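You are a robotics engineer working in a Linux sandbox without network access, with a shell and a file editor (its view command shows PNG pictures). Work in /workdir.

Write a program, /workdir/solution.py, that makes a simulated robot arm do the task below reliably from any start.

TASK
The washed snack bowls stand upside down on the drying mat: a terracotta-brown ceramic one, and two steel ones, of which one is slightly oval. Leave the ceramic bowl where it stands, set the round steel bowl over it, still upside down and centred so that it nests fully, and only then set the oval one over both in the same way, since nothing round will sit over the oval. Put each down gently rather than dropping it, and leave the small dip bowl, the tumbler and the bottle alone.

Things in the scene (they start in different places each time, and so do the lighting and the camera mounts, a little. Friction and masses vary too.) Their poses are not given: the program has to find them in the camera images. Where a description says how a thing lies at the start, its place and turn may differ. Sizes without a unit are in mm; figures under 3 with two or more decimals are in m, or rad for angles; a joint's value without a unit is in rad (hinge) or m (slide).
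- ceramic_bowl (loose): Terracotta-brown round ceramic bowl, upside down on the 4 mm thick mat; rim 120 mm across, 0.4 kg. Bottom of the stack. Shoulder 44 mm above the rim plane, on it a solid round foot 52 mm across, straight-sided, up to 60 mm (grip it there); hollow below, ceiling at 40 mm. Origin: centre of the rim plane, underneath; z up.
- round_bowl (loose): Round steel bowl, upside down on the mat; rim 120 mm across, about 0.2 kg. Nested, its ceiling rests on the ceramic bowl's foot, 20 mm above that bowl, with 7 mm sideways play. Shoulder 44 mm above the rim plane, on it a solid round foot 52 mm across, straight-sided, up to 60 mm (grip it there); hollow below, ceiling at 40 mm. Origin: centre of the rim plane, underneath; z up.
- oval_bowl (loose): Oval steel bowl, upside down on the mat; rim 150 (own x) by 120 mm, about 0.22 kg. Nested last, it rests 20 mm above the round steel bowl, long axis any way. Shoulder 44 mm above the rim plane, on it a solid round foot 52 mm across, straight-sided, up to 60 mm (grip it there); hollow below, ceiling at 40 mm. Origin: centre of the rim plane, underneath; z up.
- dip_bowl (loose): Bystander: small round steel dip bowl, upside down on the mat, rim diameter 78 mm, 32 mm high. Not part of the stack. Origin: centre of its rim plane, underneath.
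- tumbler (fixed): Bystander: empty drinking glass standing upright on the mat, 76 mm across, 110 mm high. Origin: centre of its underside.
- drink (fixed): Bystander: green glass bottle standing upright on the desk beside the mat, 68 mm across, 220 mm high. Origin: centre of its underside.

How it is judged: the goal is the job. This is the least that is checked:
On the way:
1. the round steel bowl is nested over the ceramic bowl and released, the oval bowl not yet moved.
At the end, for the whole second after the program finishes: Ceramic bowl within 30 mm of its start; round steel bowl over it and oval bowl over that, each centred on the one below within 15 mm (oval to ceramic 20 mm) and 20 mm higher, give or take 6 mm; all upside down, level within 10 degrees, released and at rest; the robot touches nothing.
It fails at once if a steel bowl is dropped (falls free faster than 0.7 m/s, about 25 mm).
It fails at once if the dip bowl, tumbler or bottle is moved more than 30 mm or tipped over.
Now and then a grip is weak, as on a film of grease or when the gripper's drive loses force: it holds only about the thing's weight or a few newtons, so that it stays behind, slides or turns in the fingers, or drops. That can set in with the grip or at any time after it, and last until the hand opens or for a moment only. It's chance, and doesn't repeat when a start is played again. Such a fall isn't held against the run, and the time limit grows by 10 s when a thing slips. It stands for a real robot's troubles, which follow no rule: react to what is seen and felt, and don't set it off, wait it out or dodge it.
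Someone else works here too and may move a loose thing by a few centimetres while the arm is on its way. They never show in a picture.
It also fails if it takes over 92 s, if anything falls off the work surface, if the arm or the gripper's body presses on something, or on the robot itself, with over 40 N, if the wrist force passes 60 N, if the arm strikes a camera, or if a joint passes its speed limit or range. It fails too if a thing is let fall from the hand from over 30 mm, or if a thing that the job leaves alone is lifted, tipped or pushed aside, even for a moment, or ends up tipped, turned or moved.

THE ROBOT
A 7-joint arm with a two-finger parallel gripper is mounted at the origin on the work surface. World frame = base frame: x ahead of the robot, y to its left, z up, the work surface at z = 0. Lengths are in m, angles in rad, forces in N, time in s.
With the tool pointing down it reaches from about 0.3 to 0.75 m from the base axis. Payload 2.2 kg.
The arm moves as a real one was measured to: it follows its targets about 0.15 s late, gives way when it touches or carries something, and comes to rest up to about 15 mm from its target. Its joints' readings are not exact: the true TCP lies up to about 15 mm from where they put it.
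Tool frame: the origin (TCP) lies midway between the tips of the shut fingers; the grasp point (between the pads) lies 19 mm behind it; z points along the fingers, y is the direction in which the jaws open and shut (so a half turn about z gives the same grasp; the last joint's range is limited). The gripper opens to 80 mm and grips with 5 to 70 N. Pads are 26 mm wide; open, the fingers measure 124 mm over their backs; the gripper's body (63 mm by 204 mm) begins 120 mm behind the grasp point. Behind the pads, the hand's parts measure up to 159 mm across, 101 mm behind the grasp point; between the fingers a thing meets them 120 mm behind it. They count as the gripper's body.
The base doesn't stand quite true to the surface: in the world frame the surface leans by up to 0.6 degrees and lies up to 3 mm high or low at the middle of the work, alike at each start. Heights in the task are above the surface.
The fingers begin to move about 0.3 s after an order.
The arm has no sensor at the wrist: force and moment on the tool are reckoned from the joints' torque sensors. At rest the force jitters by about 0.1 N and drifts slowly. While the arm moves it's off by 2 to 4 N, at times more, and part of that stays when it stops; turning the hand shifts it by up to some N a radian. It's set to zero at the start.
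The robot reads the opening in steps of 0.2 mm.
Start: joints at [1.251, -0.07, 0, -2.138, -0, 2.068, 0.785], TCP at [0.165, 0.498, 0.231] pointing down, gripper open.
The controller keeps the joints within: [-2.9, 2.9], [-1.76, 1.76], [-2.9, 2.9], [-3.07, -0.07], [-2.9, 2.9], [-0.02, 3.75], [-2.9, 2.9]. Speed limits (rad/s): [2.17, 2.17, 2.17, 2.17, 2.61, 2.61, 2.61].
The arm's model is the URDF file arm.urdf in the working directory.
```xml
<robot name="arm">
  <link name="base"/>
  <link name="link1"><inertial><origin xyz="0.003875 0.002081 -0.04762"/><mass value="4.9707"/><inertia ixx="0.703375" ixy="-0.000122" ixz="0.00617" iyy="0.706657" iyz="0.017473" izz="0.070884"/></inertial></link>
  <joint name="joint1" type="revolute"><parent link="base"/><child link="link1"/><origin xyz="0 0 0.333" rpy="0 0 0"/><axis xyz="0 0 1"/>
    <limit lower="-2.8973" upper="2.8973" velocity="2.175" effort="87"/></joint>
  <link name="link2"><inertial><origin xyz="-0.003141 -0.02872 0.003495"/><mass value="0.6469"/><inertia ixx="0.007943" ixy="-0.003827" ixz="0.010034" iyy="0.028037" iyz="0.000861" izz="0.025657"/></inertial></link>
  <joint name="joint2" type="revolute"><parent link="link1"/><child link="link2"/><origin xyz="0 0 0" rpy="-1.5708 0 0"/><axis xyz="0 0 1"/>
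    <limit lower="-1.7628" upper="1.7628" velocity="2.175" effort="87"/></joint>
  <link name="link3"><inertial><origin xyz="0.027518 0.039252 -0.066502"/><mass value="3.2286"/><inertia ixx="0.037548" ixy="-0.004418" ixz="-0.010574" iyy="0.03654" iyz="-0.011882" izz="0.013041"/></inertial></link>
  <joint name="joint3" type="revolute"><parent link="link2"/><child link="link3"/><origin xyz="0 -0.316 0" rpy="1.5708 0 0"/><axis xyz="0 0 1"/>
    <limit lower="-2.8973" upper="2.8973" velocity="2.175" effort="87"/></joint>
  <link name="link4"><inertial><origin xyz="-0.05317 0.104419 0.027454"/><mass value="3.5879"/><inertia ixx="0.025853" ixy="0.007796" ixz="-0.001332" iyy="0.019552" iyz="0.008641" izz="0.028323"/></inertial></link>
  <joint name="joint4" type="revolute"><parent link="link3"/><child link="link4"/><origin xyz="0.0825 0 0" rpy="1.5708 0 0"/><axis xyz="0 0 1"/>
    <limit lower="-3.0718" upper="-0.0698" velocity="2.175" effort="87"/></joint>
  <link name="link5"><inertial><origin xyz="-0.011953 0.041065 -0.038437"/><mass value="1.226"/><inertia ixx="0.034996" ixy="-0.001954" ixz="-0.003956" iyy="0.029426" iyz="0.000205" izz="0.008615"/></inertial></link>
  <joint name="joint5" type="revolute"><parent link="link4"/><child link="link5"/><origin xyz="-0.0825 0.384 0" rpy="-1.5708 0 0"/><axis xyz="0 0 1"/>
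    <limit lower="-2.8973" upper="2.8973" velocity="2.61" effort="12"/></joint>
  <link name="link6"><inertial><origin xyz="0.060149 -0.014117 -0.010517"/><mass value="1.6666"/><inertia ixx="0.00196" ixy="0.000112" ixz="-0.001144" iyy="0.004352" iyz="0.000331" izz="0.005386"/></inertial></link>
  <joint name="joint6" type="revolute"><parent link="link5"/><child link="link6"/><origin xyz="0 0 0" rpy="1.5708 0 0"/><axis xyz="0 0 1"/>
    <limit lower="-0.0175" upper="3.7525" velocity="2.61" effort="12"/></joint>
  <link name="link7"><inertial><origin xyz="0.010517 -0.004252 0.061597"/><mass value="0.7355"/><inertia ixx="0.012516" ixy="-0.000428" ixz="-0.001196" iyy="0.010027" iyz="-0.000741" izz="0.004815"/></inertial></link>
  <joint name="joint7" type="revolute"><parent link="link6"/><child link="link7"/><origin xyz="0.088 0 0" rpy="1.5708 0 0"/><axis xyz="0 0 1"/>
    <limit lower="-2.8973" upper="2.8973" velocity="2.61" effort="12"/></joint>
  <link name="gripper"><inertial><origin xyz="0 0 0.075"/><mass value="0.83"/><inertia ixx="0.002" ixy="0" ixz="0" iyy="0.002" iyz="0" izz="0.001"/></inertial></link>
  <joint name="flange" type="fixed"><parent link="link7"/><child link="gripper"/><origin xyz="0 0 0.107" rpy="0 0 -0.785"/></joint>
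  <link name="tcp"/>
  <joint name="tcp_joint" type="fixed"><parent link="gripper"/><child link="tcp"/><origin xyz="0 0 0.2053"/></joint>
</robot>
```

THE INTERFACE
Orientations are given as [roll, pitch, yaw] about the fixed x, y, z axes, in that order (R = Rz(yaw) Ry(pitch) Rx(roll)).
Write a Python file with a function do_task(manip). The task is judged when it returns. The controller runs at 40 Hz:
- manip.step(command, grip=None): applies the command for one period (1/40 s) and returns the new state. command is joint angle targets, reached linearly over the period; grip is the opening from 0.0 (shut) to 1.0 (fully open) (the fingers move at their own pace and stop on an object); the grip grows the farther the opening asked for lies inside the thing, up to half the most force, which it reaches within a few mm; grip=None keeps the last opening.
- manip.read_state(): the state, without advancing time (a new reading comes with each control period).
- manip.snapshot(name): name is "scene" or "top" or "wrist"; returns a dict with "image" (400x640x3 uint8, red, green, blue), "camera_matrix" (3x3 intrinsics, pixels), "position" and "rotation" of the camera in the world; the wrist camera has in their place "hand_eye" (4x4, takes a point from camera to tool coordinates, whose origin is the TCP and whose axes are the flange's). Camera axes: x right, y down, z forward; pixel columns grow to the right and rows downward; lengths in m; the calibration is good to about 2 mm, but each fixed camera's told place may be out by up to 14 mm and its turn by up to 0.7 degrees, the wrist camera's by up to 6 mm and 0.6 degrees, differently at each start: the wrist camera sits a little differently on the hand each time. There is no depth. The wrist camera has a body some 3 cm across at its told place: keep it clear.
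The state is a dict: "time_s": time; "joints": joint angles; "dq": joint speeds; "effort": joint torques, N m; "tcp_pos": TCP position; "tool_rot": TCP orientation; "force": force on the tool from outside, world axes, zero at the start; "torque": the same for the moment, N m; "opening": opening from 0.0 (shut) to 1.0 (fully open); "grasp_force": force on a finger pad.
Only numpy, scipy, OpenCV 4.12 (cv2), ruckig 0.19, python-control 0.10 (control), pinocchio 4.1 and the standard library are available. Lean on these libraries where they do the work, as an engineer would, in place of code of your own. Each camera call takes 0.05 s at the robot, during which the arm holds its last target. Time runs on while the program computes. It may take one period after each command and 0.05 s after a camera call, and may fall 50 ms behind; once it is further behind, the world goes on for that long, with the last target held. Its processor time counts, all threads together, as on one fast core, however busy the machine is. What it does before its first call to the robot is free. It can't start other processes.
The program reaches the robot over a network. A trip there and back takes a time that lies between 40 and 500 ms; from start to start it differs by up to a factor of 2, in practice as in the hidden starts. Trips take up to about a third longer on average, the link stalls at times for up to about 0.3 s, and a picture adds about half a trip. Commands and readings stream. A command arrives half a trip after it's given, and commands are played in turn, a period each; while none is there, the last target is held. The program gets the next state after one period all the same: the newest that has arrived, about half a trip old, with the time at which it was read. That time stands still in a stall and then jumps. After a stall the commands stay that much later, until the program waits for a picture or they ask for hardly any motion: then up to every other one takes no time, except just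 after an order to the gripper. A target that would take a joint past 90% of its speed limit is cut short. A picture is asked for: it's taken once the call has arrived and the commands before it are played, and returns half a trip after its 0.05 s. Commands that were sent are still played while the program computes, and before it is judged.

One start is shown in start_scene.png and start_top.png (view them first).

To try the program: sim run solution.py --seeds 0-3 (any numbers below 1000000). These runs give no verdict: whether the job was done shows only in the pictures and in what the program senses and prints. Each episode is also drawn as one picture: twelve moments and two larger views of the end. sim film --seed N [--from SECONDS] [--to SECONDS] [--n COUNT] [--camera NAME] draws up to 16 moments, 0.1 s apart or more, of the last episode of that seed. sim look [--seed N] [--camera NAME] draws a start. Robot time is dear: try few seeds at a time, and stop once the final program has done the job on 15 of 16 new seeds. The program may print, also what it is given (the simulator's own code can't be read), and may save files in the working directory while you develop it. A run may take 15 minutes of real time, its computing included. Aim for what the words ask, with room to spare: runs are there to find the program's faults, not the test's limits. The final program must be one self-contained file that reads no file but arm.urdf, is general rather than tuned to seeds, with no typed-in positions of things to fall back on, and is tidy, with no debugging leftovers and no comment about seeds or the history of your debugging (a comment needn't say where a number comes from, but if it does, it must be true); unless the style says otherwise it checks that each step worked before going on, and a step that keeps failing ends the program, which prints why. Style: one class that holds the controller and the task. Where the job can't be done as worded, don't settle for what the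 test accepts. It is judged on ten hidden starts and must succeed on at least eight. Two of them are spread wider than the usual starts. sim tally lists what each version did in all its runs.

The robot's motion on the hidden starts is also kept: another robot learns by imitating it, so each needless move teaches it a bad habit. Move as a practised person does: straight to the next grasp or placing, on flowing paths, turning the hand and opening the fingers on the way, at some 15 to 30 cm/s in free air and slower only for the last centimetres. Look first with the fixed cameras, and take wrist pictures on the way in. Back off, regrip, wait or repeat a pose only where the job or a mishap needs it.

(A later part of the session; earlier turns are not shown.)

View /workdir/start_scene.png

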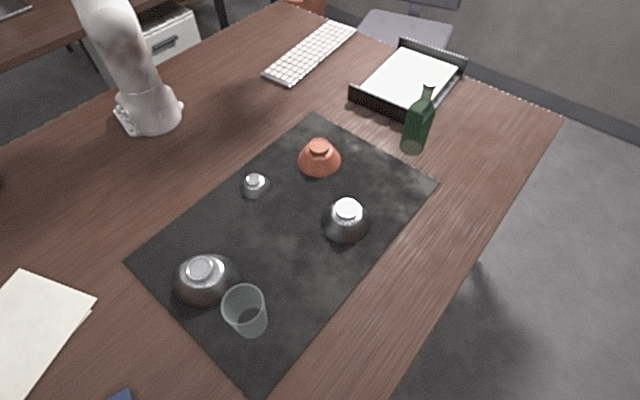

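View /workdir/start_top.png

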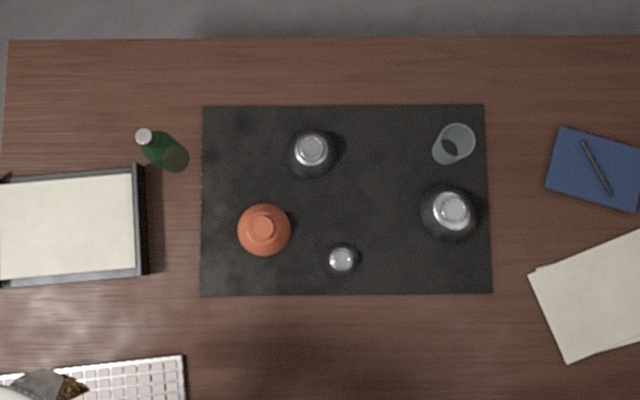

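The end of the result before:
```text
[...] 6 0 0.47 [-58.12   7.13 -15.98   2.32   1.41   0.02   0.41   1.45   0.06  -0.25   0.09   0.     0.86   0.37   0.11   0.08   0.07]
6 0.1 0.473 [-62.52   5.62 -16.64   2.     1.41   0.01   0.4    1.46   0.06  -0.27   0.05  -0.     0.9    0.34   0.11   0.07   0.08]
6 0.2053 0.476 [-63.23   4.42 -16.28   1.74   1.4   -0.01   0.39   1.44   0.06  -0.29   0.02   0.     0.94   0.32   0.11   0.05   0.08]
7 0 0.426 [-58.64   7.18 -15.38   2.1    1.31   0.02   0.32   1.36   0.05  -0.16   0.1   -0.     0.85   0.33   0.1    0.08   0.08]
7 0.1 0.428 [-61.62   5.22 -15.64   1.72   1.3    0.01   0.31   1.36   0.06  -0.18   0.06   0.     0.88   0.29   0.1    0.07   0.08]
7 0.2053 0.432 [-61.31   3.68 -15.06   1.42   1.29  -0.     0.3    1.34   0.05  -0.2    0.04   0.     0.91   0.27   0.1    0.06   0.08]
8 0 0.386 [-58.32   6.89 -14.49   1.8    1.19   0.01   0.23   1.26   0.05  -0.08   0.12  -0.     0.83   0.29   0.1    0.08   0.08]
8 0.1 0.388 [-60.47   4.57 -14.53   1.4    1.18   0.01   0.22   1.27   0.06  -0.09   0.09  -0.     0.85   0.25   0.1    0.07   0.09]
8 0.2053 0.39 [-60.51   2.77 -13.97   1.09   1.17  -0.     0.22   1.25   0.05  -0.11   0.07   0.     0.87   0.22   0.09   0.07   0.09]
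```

```bash
cd /workdir; cat > dev/id3.py <<'E'
exec(open('dev/id2.py').read().split('for d in(5')[0])
from scipy.optimize import least_squares
import matplotlib.pyplot as plt
Mm=np.array([pin.crba(M,D,q).copy() for q in Qm]);C=np.array([pin.rnea(M,D,q,v,0*v)-pin.computeGeneralizedGravity(M,D,q) for q,v in zip(Qm,dq)])
def sim(P):
    n=len(P);q=np.tile(Qm[0],(n,1));v=np.zeros((n,7));out=[];h=.025/3;fr=np.zeros((n,7));I=np.eye(7)
    for i in range(len(Q)):
        out.append(q.copy());j=np.tile(J[i],(n,1,1));j[:,:3]-=P[:,4,None,None]*(pin.skew(np.array([0,0,1.]))@J[i][3:])
        A=j[:,:3].transpose(0,2,1)@j[:,:3];B=J[i][3:].T@J[i][3:];p=P[:,:,None,None]
        K=p[:,0]*A+p[:,1]*B+np.diag(Kq)*p[:,18];Dm=p[:,2]*A+p[:,3]*B+np.diag(Kd)*p[:,5]
        Mi=Mm[i]+p[:,6]*I;W=np.linalg.inv(Mi+h*Dm)*h
        for s in range(3):
            u=np.clip(i+s/3-P[:,7],0,len(Q)-2);k=u.astype(int);qd=Q[k]+(u-k)[:,None]*(Q[k+1]-Q[k])
            T=np.einsum('nij,nj->ni',K,qd-q)-np.einsum('nij,nj->ni',Dm,v)-C[i]+fr;T[:,[1,3,5]]+=P[:,15:18]
            v=v+np.einsum('nij,nj->ni',W,T)
            for it in range(6):
                for a in range(7):
                    f=np.clip(fr[:,a]-v[:,a]/W[:,a,a],-P[:,8+a],P[:,8+a]);v+=W[:,:,a]*(f-fr[:,a])[:,None];fr[:,a]=f
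            q=q+h*v
    return np.array(out).transpose(1,0,2)
def res(P):
    e=sim(P)-Qm;return np.concatenate([e*200,np.einsum('tij,ntj->nti',J[:,:3],e)*1000],2).reshape(len(P),-1)
x0=np.array([500,15,37,2,.1,1,.1,6,.9,1,.8,1,.8,.8,.3,0,0,0,1]);sc=np.array([200,8,20,1,.1,.3,.1,2]+[.5]*10+[.3])
def jac(x):
    r=res(np.vstack([x,x+np.diag(sc*.02)]));return ((r[1:]-r[0])/(sc*.02)[:,None]).T
r=least_squares(lambda x:res(x[None])[0],x0,jac,x_scale=sc,max_nfev=25,loss='soft_l1',bounds=([0]*4+[-.2]+[0]*10+[-3]*3+[0],np.inf))
print(r.x,r.fun.std())
e=(sim(r.x[None])[0]-Qm);f,a=plt.subplots(2,1,figsize=(14,8));a[0].plot(e*1e3);a[1].plot(np.einsum('tij,tj->ti',J[:,:3],e)*1e3);plt.savefig('pics/b.png')
E
time python3 dev/id3.py
```

View /workdir/pics/b.png

```text
[1097.95   17.13   58.71    1.9     0.23    0.83    0.     10.58    0.87    1.67    0.38    0.63    3.01    0.62    0.33    1.49   -1.03   -0.22    0.67] 1.0966664746040031

real	0m19.705s
user	0m24.164s
sys	0m0.123s
```

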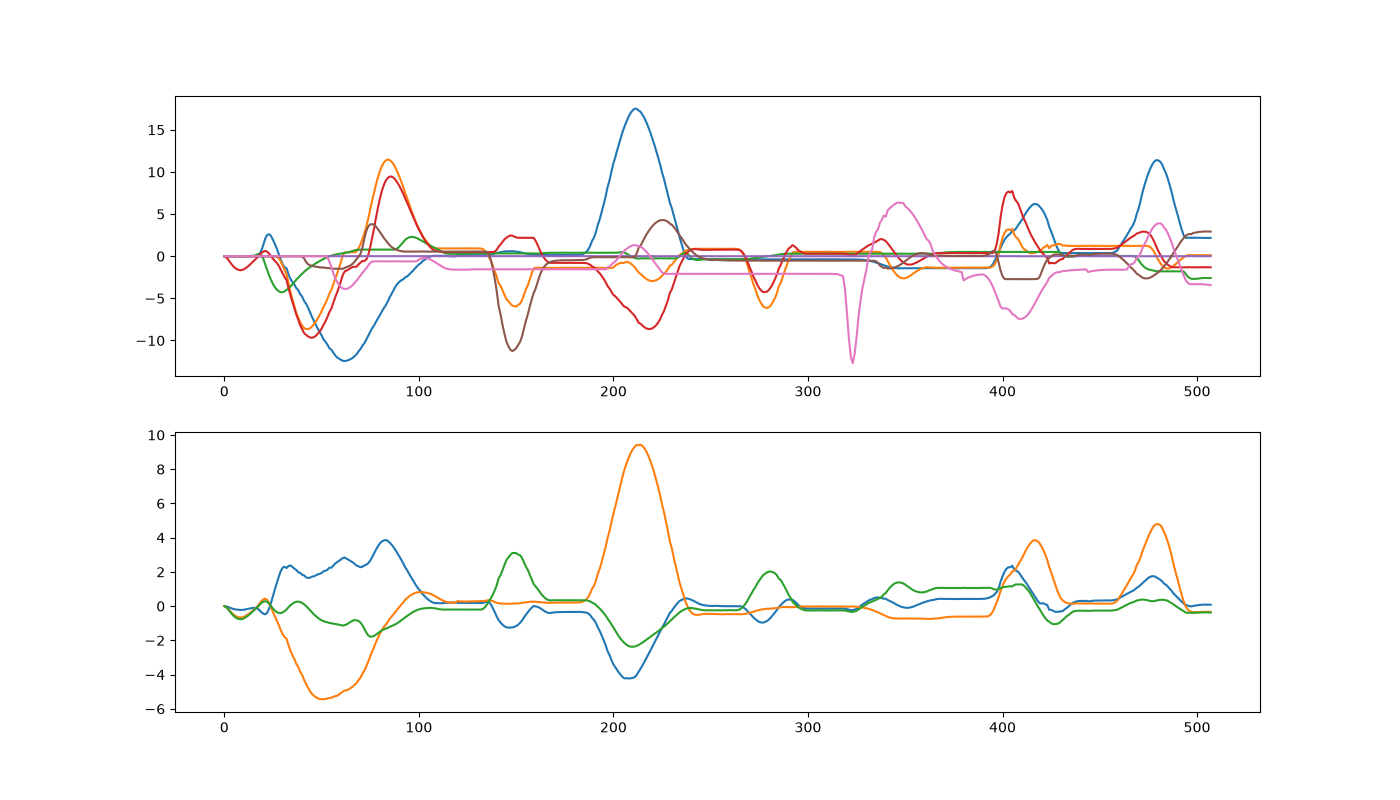

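```bash
cd /workdir; cat > dev/ring.py <<'E'
import pickle,cv2,numpy as np,matplotlib.pyplot as plt
from scipy.spatial.transform import Rotation as Ro
from scipy.ndimage import map_coordinates as mc
from scipy.optimize import minimize
np.set_printoptions(precision=1,suppress=True)
log,pics=pickle.load(open('data/ex1.pkl','rb'))
def cam(p):
    s=p['state'];T=np.eye(4);T[:3,:3]=Ro.from_euler('xyz',s['tool_rot']).as_matrix();T[:3,3]=s['tcp_pos'];return T@p['wrist']['hand_eye']
K=np.array(pics[0]['wrist']['camera_matrix']);a=np.linspace(0,2*np.pi,120,endpoint=False);U=np.c_[np.cos(a),np.sin(a),0*a]
f,ax=plt.subplots(7,4,figsize=(20,18))
for row,(i,u,v) in zip(ax,[(2,320,189),(3,320,227),(4,317,213),(5,180,257),(4,587,85),(5,356,78),(6,303,209)]):
    T=cam(pics[i]);im=pics[i]['wrist']['image'][...,0].astype(float)
    def S(c,r,z):
        P=(c+U*np.reshape(r,(-1,1,1))+[0,0,z]-T[:3,3])@T[:3,:3]@K.T;return mc(im,[P[...,1]/P[...,2],P[...,0]/P[...,2]],order=1)
    d=T[:3,:3]@np.linalg.solve(K,[u,v,1]);d/=d[2]
    def c_(x):return T[:3,3]+d*(.064+x[2]*3e-3-T[2,3])+[x[0]*1e-3,x[1]*1e-3,-.06]
    def cost(x):
        c=c_(x);r=S(c,[.0593,.0607],0);g=S(c,np.arange(.020,.0241,.0005),.059)
        return -np.tanh(abs(r[0]-r[1])/15).mean()-np.tanh((g[:-4]+g[4:]-2*g[2:-2])/25).mean(1).max()
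    r=min((minimize(cost,x,method='Nelder-Mead',options=dict(initial_simplex=x+np.r_[np.zeros((1,3)),np.eye(3)])) for x in np.random.randn(15,3)*2),key=lambda r:r.fun);c=c_(r.x);print(i,c*1e3,r.fun)
    for k,(lo,hi,z) in enumerate([(52,68,0),(26,44,.044),(16,32,.06)]):
        row[k].imshow(S(c,np.linspace(lo,hi,65)/1e3,z),extent=(0,360,hi,lo),aspect='auto',cmap='gray')
    rr=np.linspace(16,32,65);row[3].plot(rr,S(c,rr/1e3,.06).mean(1));row[3].grid()
plt.tight_layout();plt.savefig('pics/a.png')
f,ax=plt.subplots(2,2,figsize=(20,16));H=np.array(pics[0]['wrist']['hand_eye'])
for b,(i,x0) in zip(ax.flat,[(3,160),(2,350),(4,180),(4,330)]):
    b.imshow(pics[i]['wrist']['image'],interpolation='bicubic');b.set_xlim(x0,x0+100);b.set_ylim(325,225);b.set_xticks(range(x0,x0+100,5));b.set_yticks(range(225,325,5));b.grid(alpha=.25)
plt.tight_layout();plt.savefig('pics/b.png')
E
python3 dev/ring.py
```

View /workdir/pics/a.png

View /workdir/pics/b.png

```text
2 [645.8 -63.    9.4] -1.2104089044518234
3 [645.6 -63.5   9.5] -1.2429353576175517
4 [647.2 -60.5   9.1] -1.0969097791237405
5 [649.2 -51.4   1.8] -1.055895382631821
4 [ 494.3 -231.3   10.6] -1.3425172463615072
5 [ 494.  -226.7   13.9] -1.4110434034952042
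6 [ 488.4 -226.3   10.5] -1.3717519493209944
```

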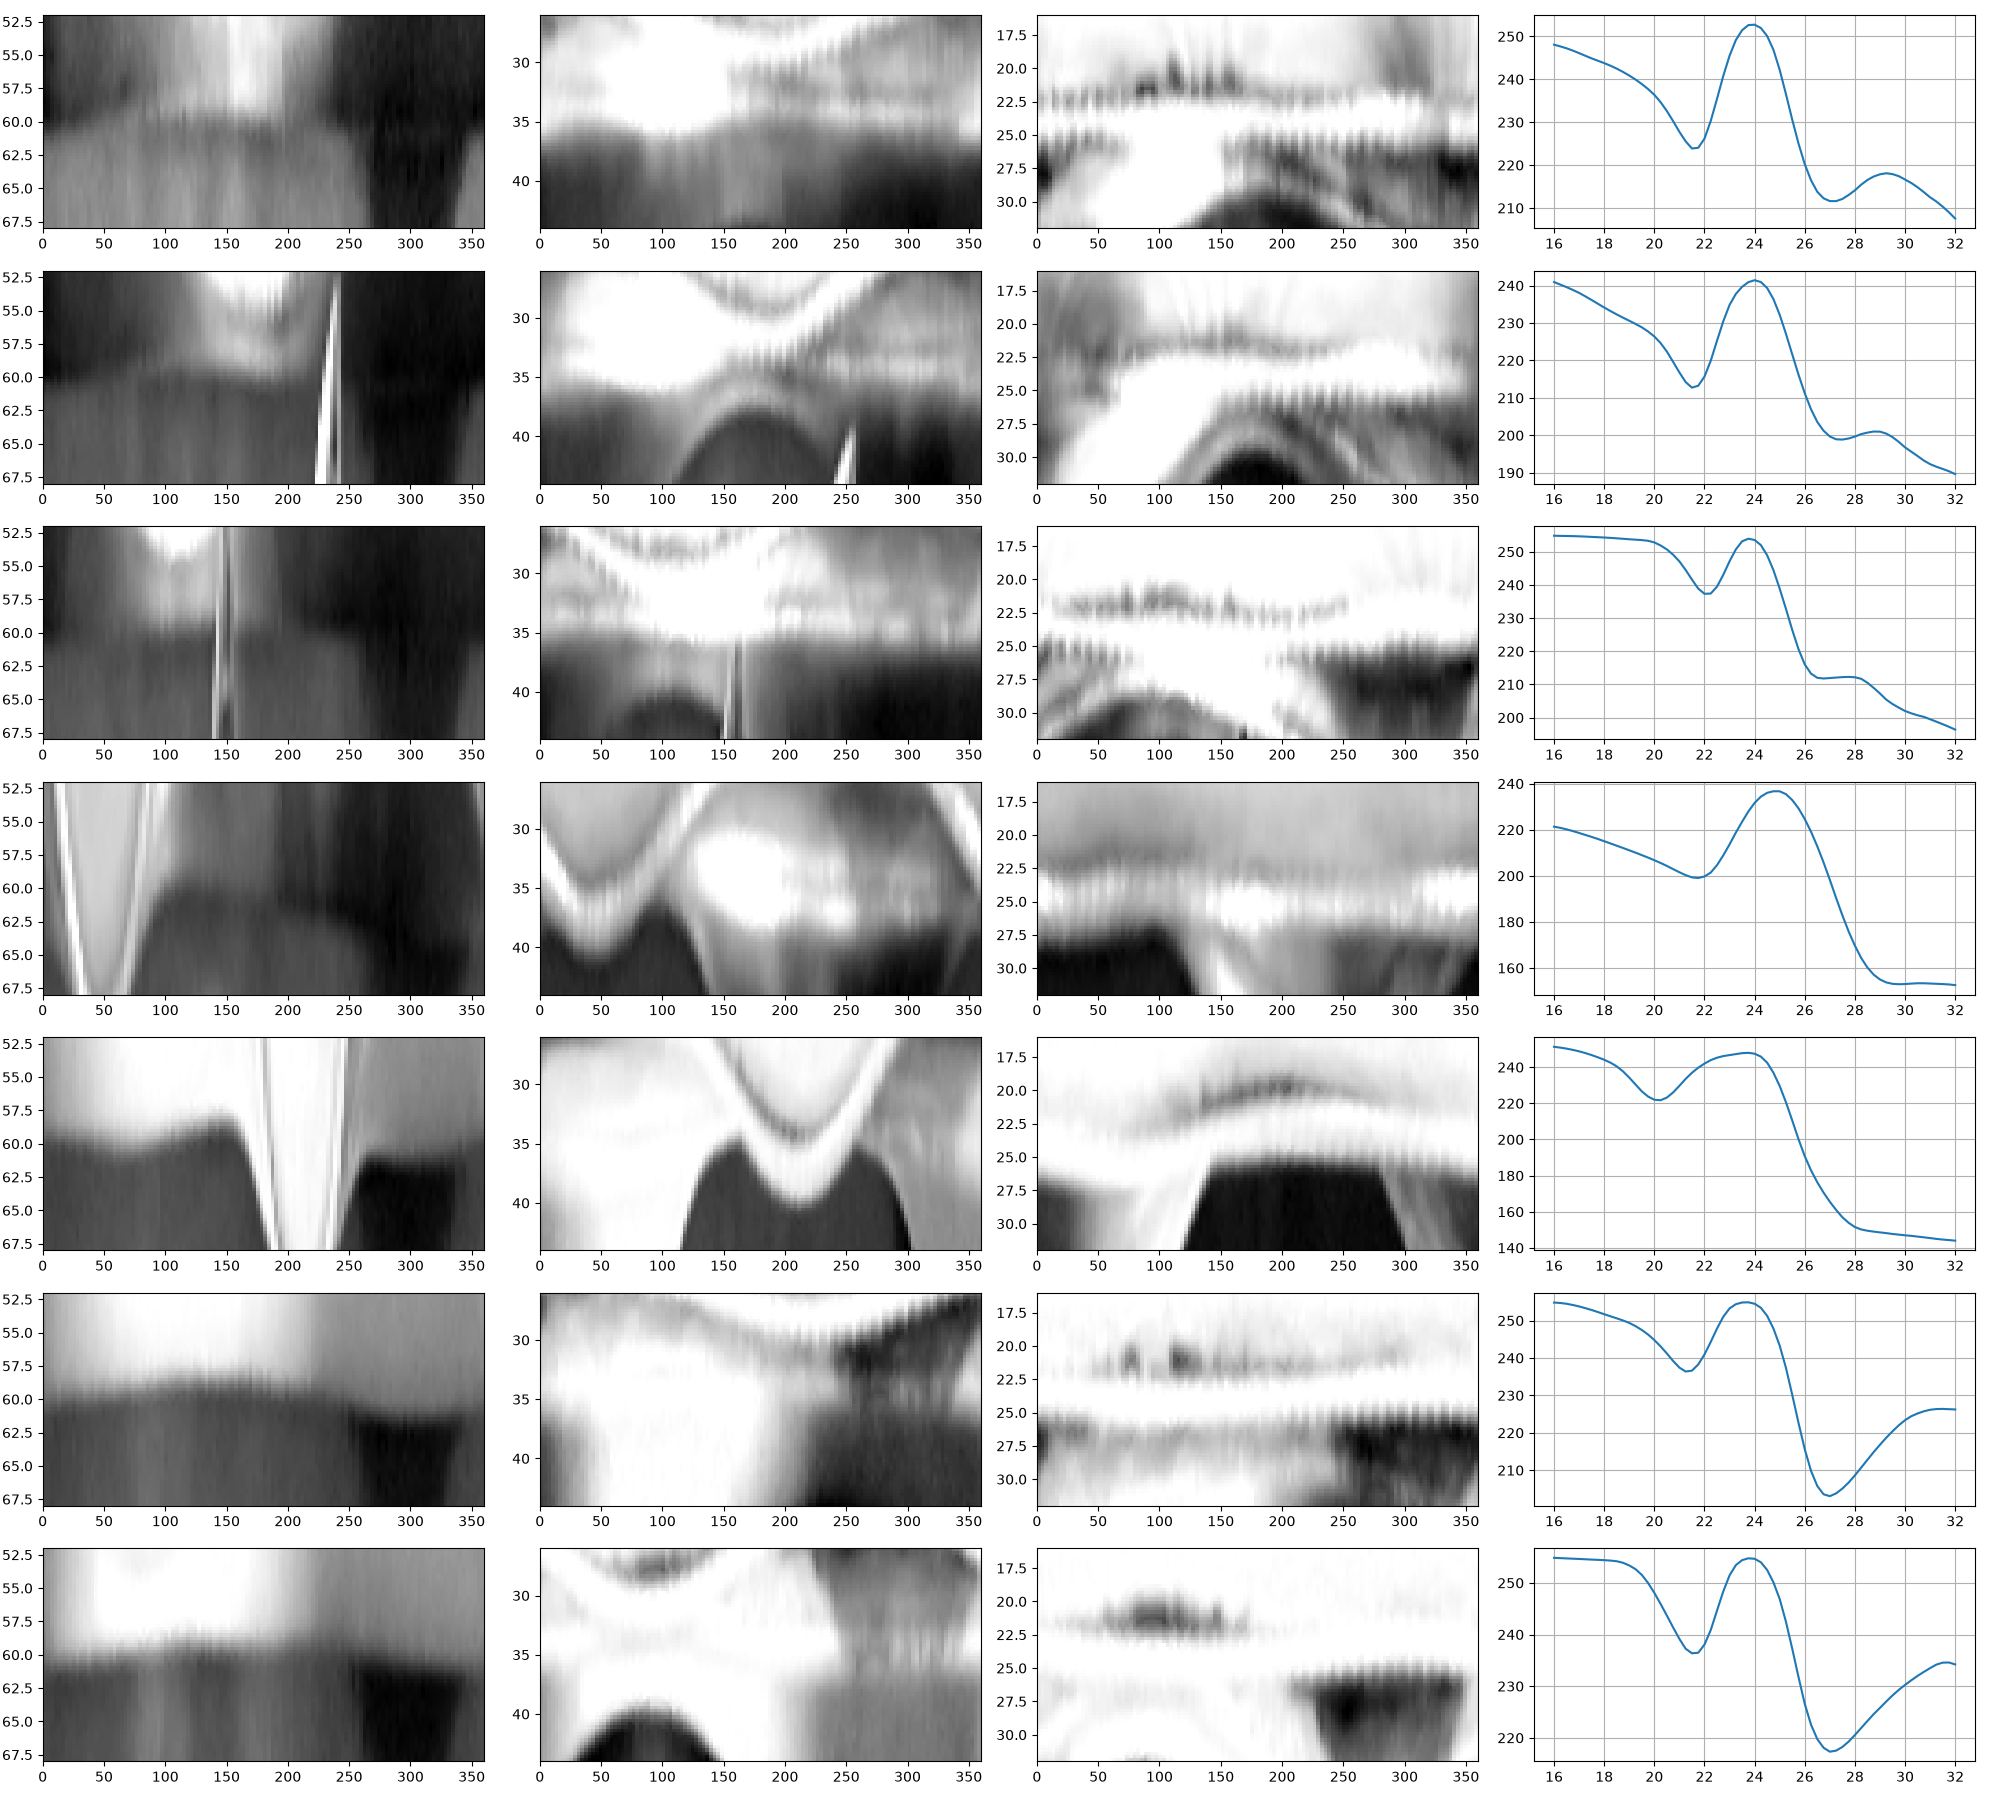

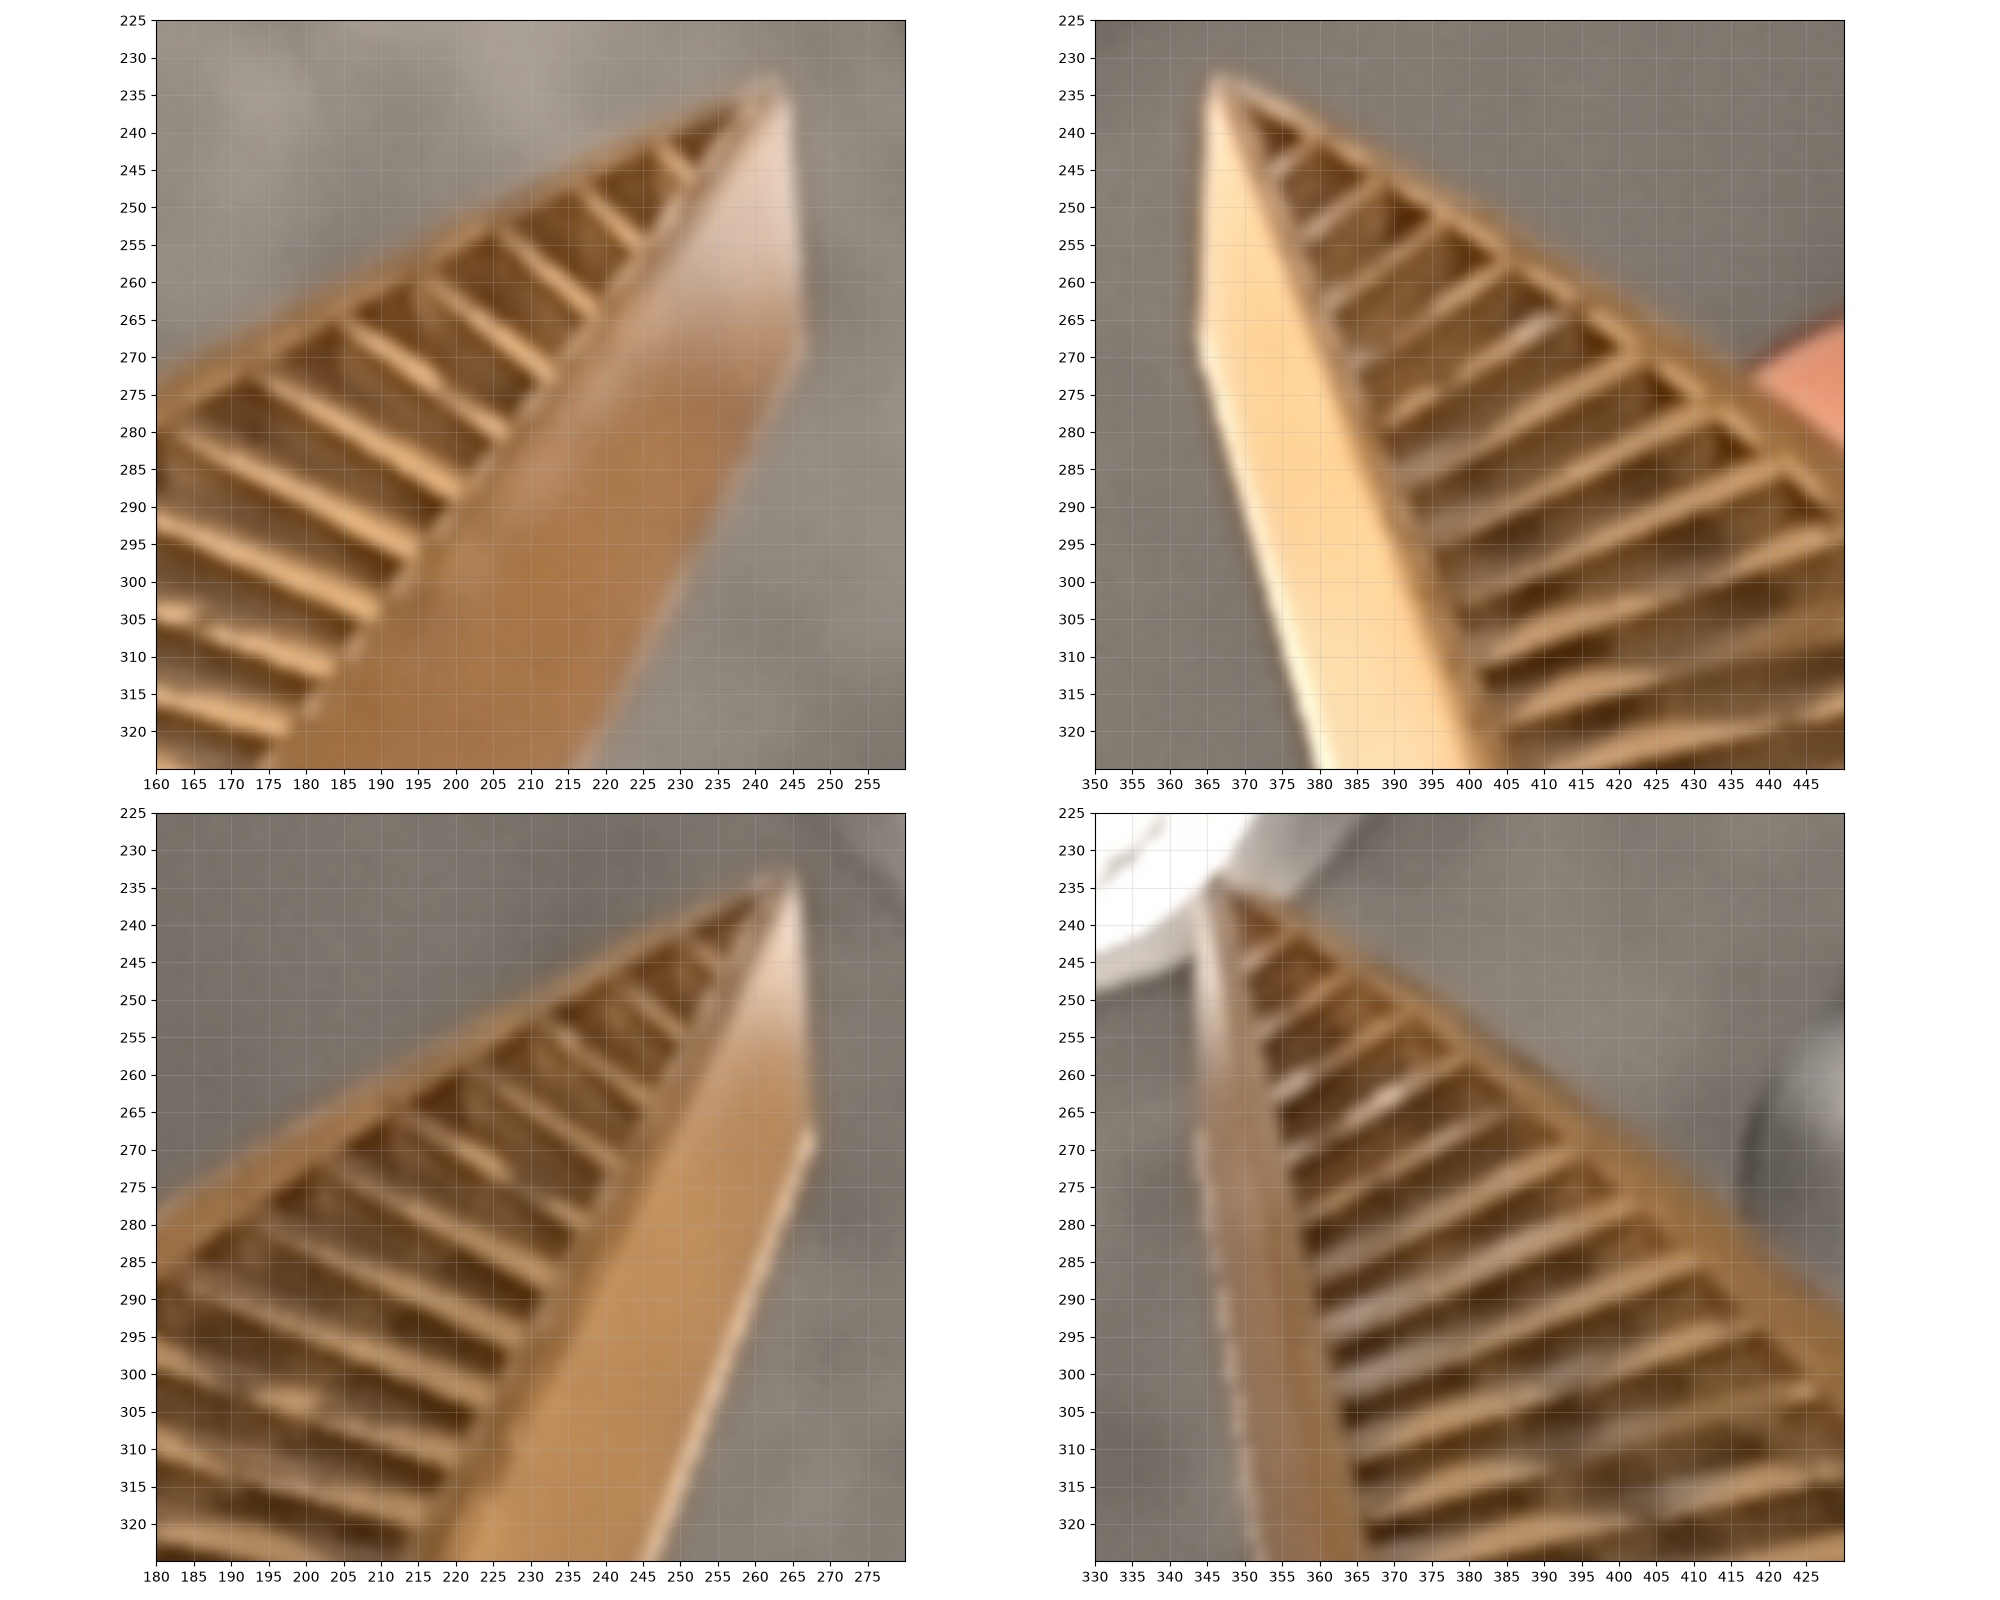

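```bash
cd /workdir; cat > dev/fing.py <<'E'
import pickle,cv2,numpy as np,matplotlib.pyplot as plt
from scipy.spatial.transform import Rotation as Ro
from scipy.ndimage import map_coordinates as mc,gaussian_filter as G
from scipy.optimize import least_squares as LS
np.set_printoptions(precision=3,suppress=True)
log,pics=pickle.load(open('data/ex1.pkl','rb'))
K=np.array(pics[0]['wrist']['camera_matrix']);H=np.array(pics[0]['wrist']['hand_eye']);f=K[0,0];c=K[:2,2]
ch=[G(p['wrist']['image'].astype(float)@[1,0,-1],1) for p in pics]
def edge(i,a,b,w,sg=0,N=60):
    a,b=np.array(a,float),np.array(b,float);P=np.linspace(a,b,N);n=(b-a)[::-1]*[1,-1]/np.linalg.norm(b-a);o=np.arange(-w,w,.1)
    S=P[:,None]+o[:,None]*n;s=lambda S:mc(ch[i],[S[...,1],S[...,0]],order=3,mode='nearest');g=s(S+n*.5)-s(S-n*.5);g=g*sg if sg else abs(g)
    return P+o[g.argmax(1)][:,None]*n
for i,a,b in[(2,(5,41),(610,19)),(3,(5,61),(635,37)),(4,(219,5),(166,265)),(5,(501,5),(460,280)),(5,(30,5),(98,330)),(0,(184,5),(155,245)),(6,(5,61),(455,78))]:
    P=(edge(i,a,b,7)-c)/f
    def r(x):
        U=P.copy()
        for _ in range(9):U=P/(1+x[0]*(U**2).sum(1,keepdims=True))
        return (U@[np.cos(x[1]),np.sin(x[1])]-x[2])*f
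    d=P[-1]-P[0];t=np.arctan2(d[0],-d[1]);s=LS(r,[0,t,P[0]@[np.cos(t),np.sin(t)]],loss='cauchy',f_scale=.3);print(i,s.x[0],np.median(abs(s.fun)))
import sys;k1=float(sys.argv[1])
def lines(x,op):
    w,y0,xo,yo,xi,yi,yt=x[4:]*1e-3;L=[]
    for s in(1,-1):
        h=op*.04
        for a,b in(((xo,h+yo,-.05),(w,h+y0,0)),((w,h+yt,0),(-w,h+yt,0)),((-w,h+yt,0),(-xi,h+yi,-.07))):
            P=np.linspace(a,b,30)[3:-3]*[1,s,1];C=(P-H[:3,3]-x[:3]*1e-3)@H[:3,:3]@Ro.from_rotvec([0,0,x[3]]).as_matrix();U=C[:,:2]/C[:,2:]
            L.append((U*(1+k1*(U**2).sum(1,keepdims=True))*f+c,s))
    return L
x=np.array([0,0,0,0,12,1,12,14,13,0,0.]);I=[0,2,3,4,5,6]
for w in(10,5,3,3):
    E=[[edge(i,l[0],l[-1],w,s,24) for l,s in lines(x,pics[i]['state']['opening'])] for i in I]
    def r(x):
        o=[]
        for i,e in zip(I,E):
            for k,((l,s),p) in enumerate(zip(lines(x,pics[i]['state']['opening']),e)):
                if i==5 and k%3:continue
                d=l[-1]-l[0];o.append((p-l)@(d[::-1]*[1,-1])/np.linalg.norm(d))
        return np.hstack(o)
    s=LS(r,x,loss='cauchy',f_scale=.5);x=s.x;print(x,np.median(abs(s.fun)))
fg,ax=plt.subplots(3,2,figsize=(20,14))
for b,i,e in zip(ax.flat,I,E):
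    b.imshow(pics[i]['wrist']['image']);b.set_xlim(110,500);b.set_ylim(390,220)
    for (l,s),p in zip(lines(x,pics[i]['state']['opening']),e):b.plot(*l.T,'c',lw=.7);b.plot(*p.T,'r.',ms=2)
plt.tight_layout();plt.savefig('pics/b.png')
E
python3 dev/fing.py -0.03
```

View /workdir/pics/b.png

```text
2 0.0007823804942378792 0.07063851188663284
3 3.1462900688636654e-05 0.10573939450190795
4 0.003042163249985099 0.07153296974711576
5 0.05376379119976924 0.14278625961338826
5 0.0007403915283133611 0.06915588297830302
0 0.004505778804981226 0.07338767146035306
6 -7.306047141943068e-05 0.1784238449364246
[ 1.555 -1.796  4.658  0.005 12.425  2.298 11.867 28.654 16.175  1.3
 -0.676] 0.3152884865713359
[ 2.185 -1.874  5.008  0.003 11.899  5.443 12.745 26.629 19.488  3.349
 -0.713] 0.32184511574567054
[ 2.395 -1.898  4.686  0.002 11.791  5.973 12.795 26.702 19.249  3.22
 -0.622] 0.29023477428023514
[ 2.412 -1.897  4.631  0.002 11.773  6.027 12.837 26.636 19.361  3.281
 -0.612] 0.2903158680014516
```

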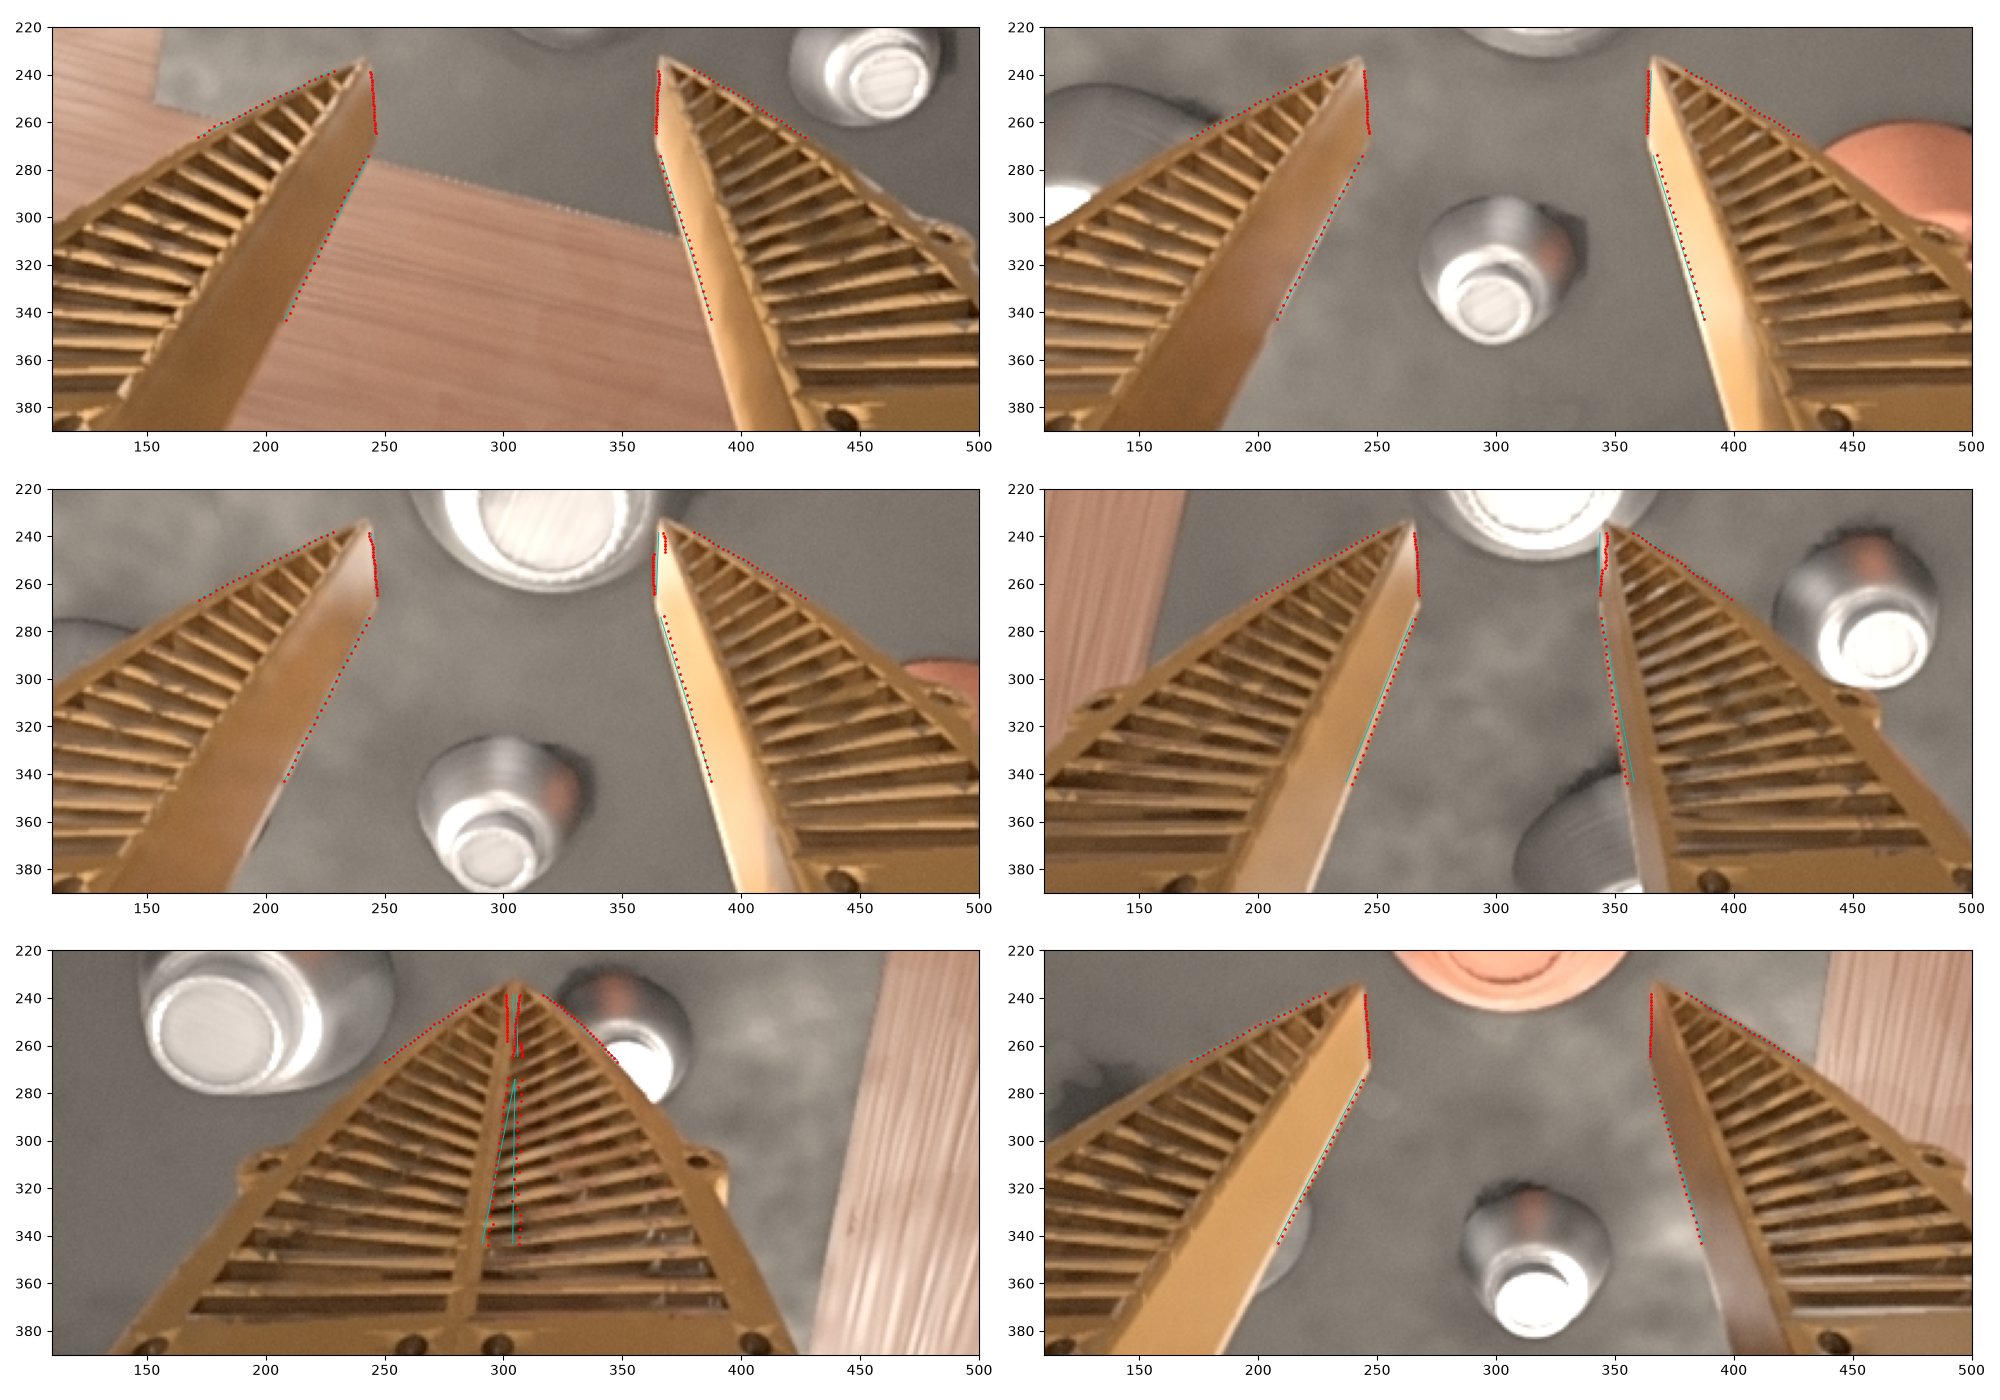

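```bash
cd /workdir; python3 - <<'E'
s=open('dev/fing.py').read()
s=s.replace("    return P+o[g","""    if sg==0:
        im=G(pics[i]['wrist']['image'].astype(float),(.7,.7,0));s=lambda S:np.array([mc(im[...,k],[S[...,1],S[...,0]],order=1,mode='nearest') for k in range(3)]);g=np.linalg.norm(s(S+n*.75)-s(S-n*.75),axis=0)
    return P+o[g""")
s=s.replace("edge(i,l[0],l[-1],w,s,24) for l,s in lines(x,pics[i]['state']['opening'])]","edge(i,l[0],l[-1],w,s*(k%3==0),24) for k,(l,s) in enumerate(lines(x,pics[i]['state']['opening']))]")
s=s.replace("L=[]\n","L=[];y0=yt+.0015\n").replace("12,14,13","12,24,13")
open('dev/fing.py','w').write(s)
E
python3 dev/fing.py 0 | tail -4
```

View /workdir/pics/b.png

```text
[      2.786      -1.7         2.166       0.004      14.049 4724904.68
      11.458      28.86       12.248      -0.049      -0.277] 0.26171230518062805
[ 2.754e+00 -1.683e+00  2.147e+00  4.185e-03  1.413e+01  3.204e+10
  1.198e+01  2.767e+01  1.199e+01 -1.459e-01 -2.693e-01] 0.26402591924355734
```

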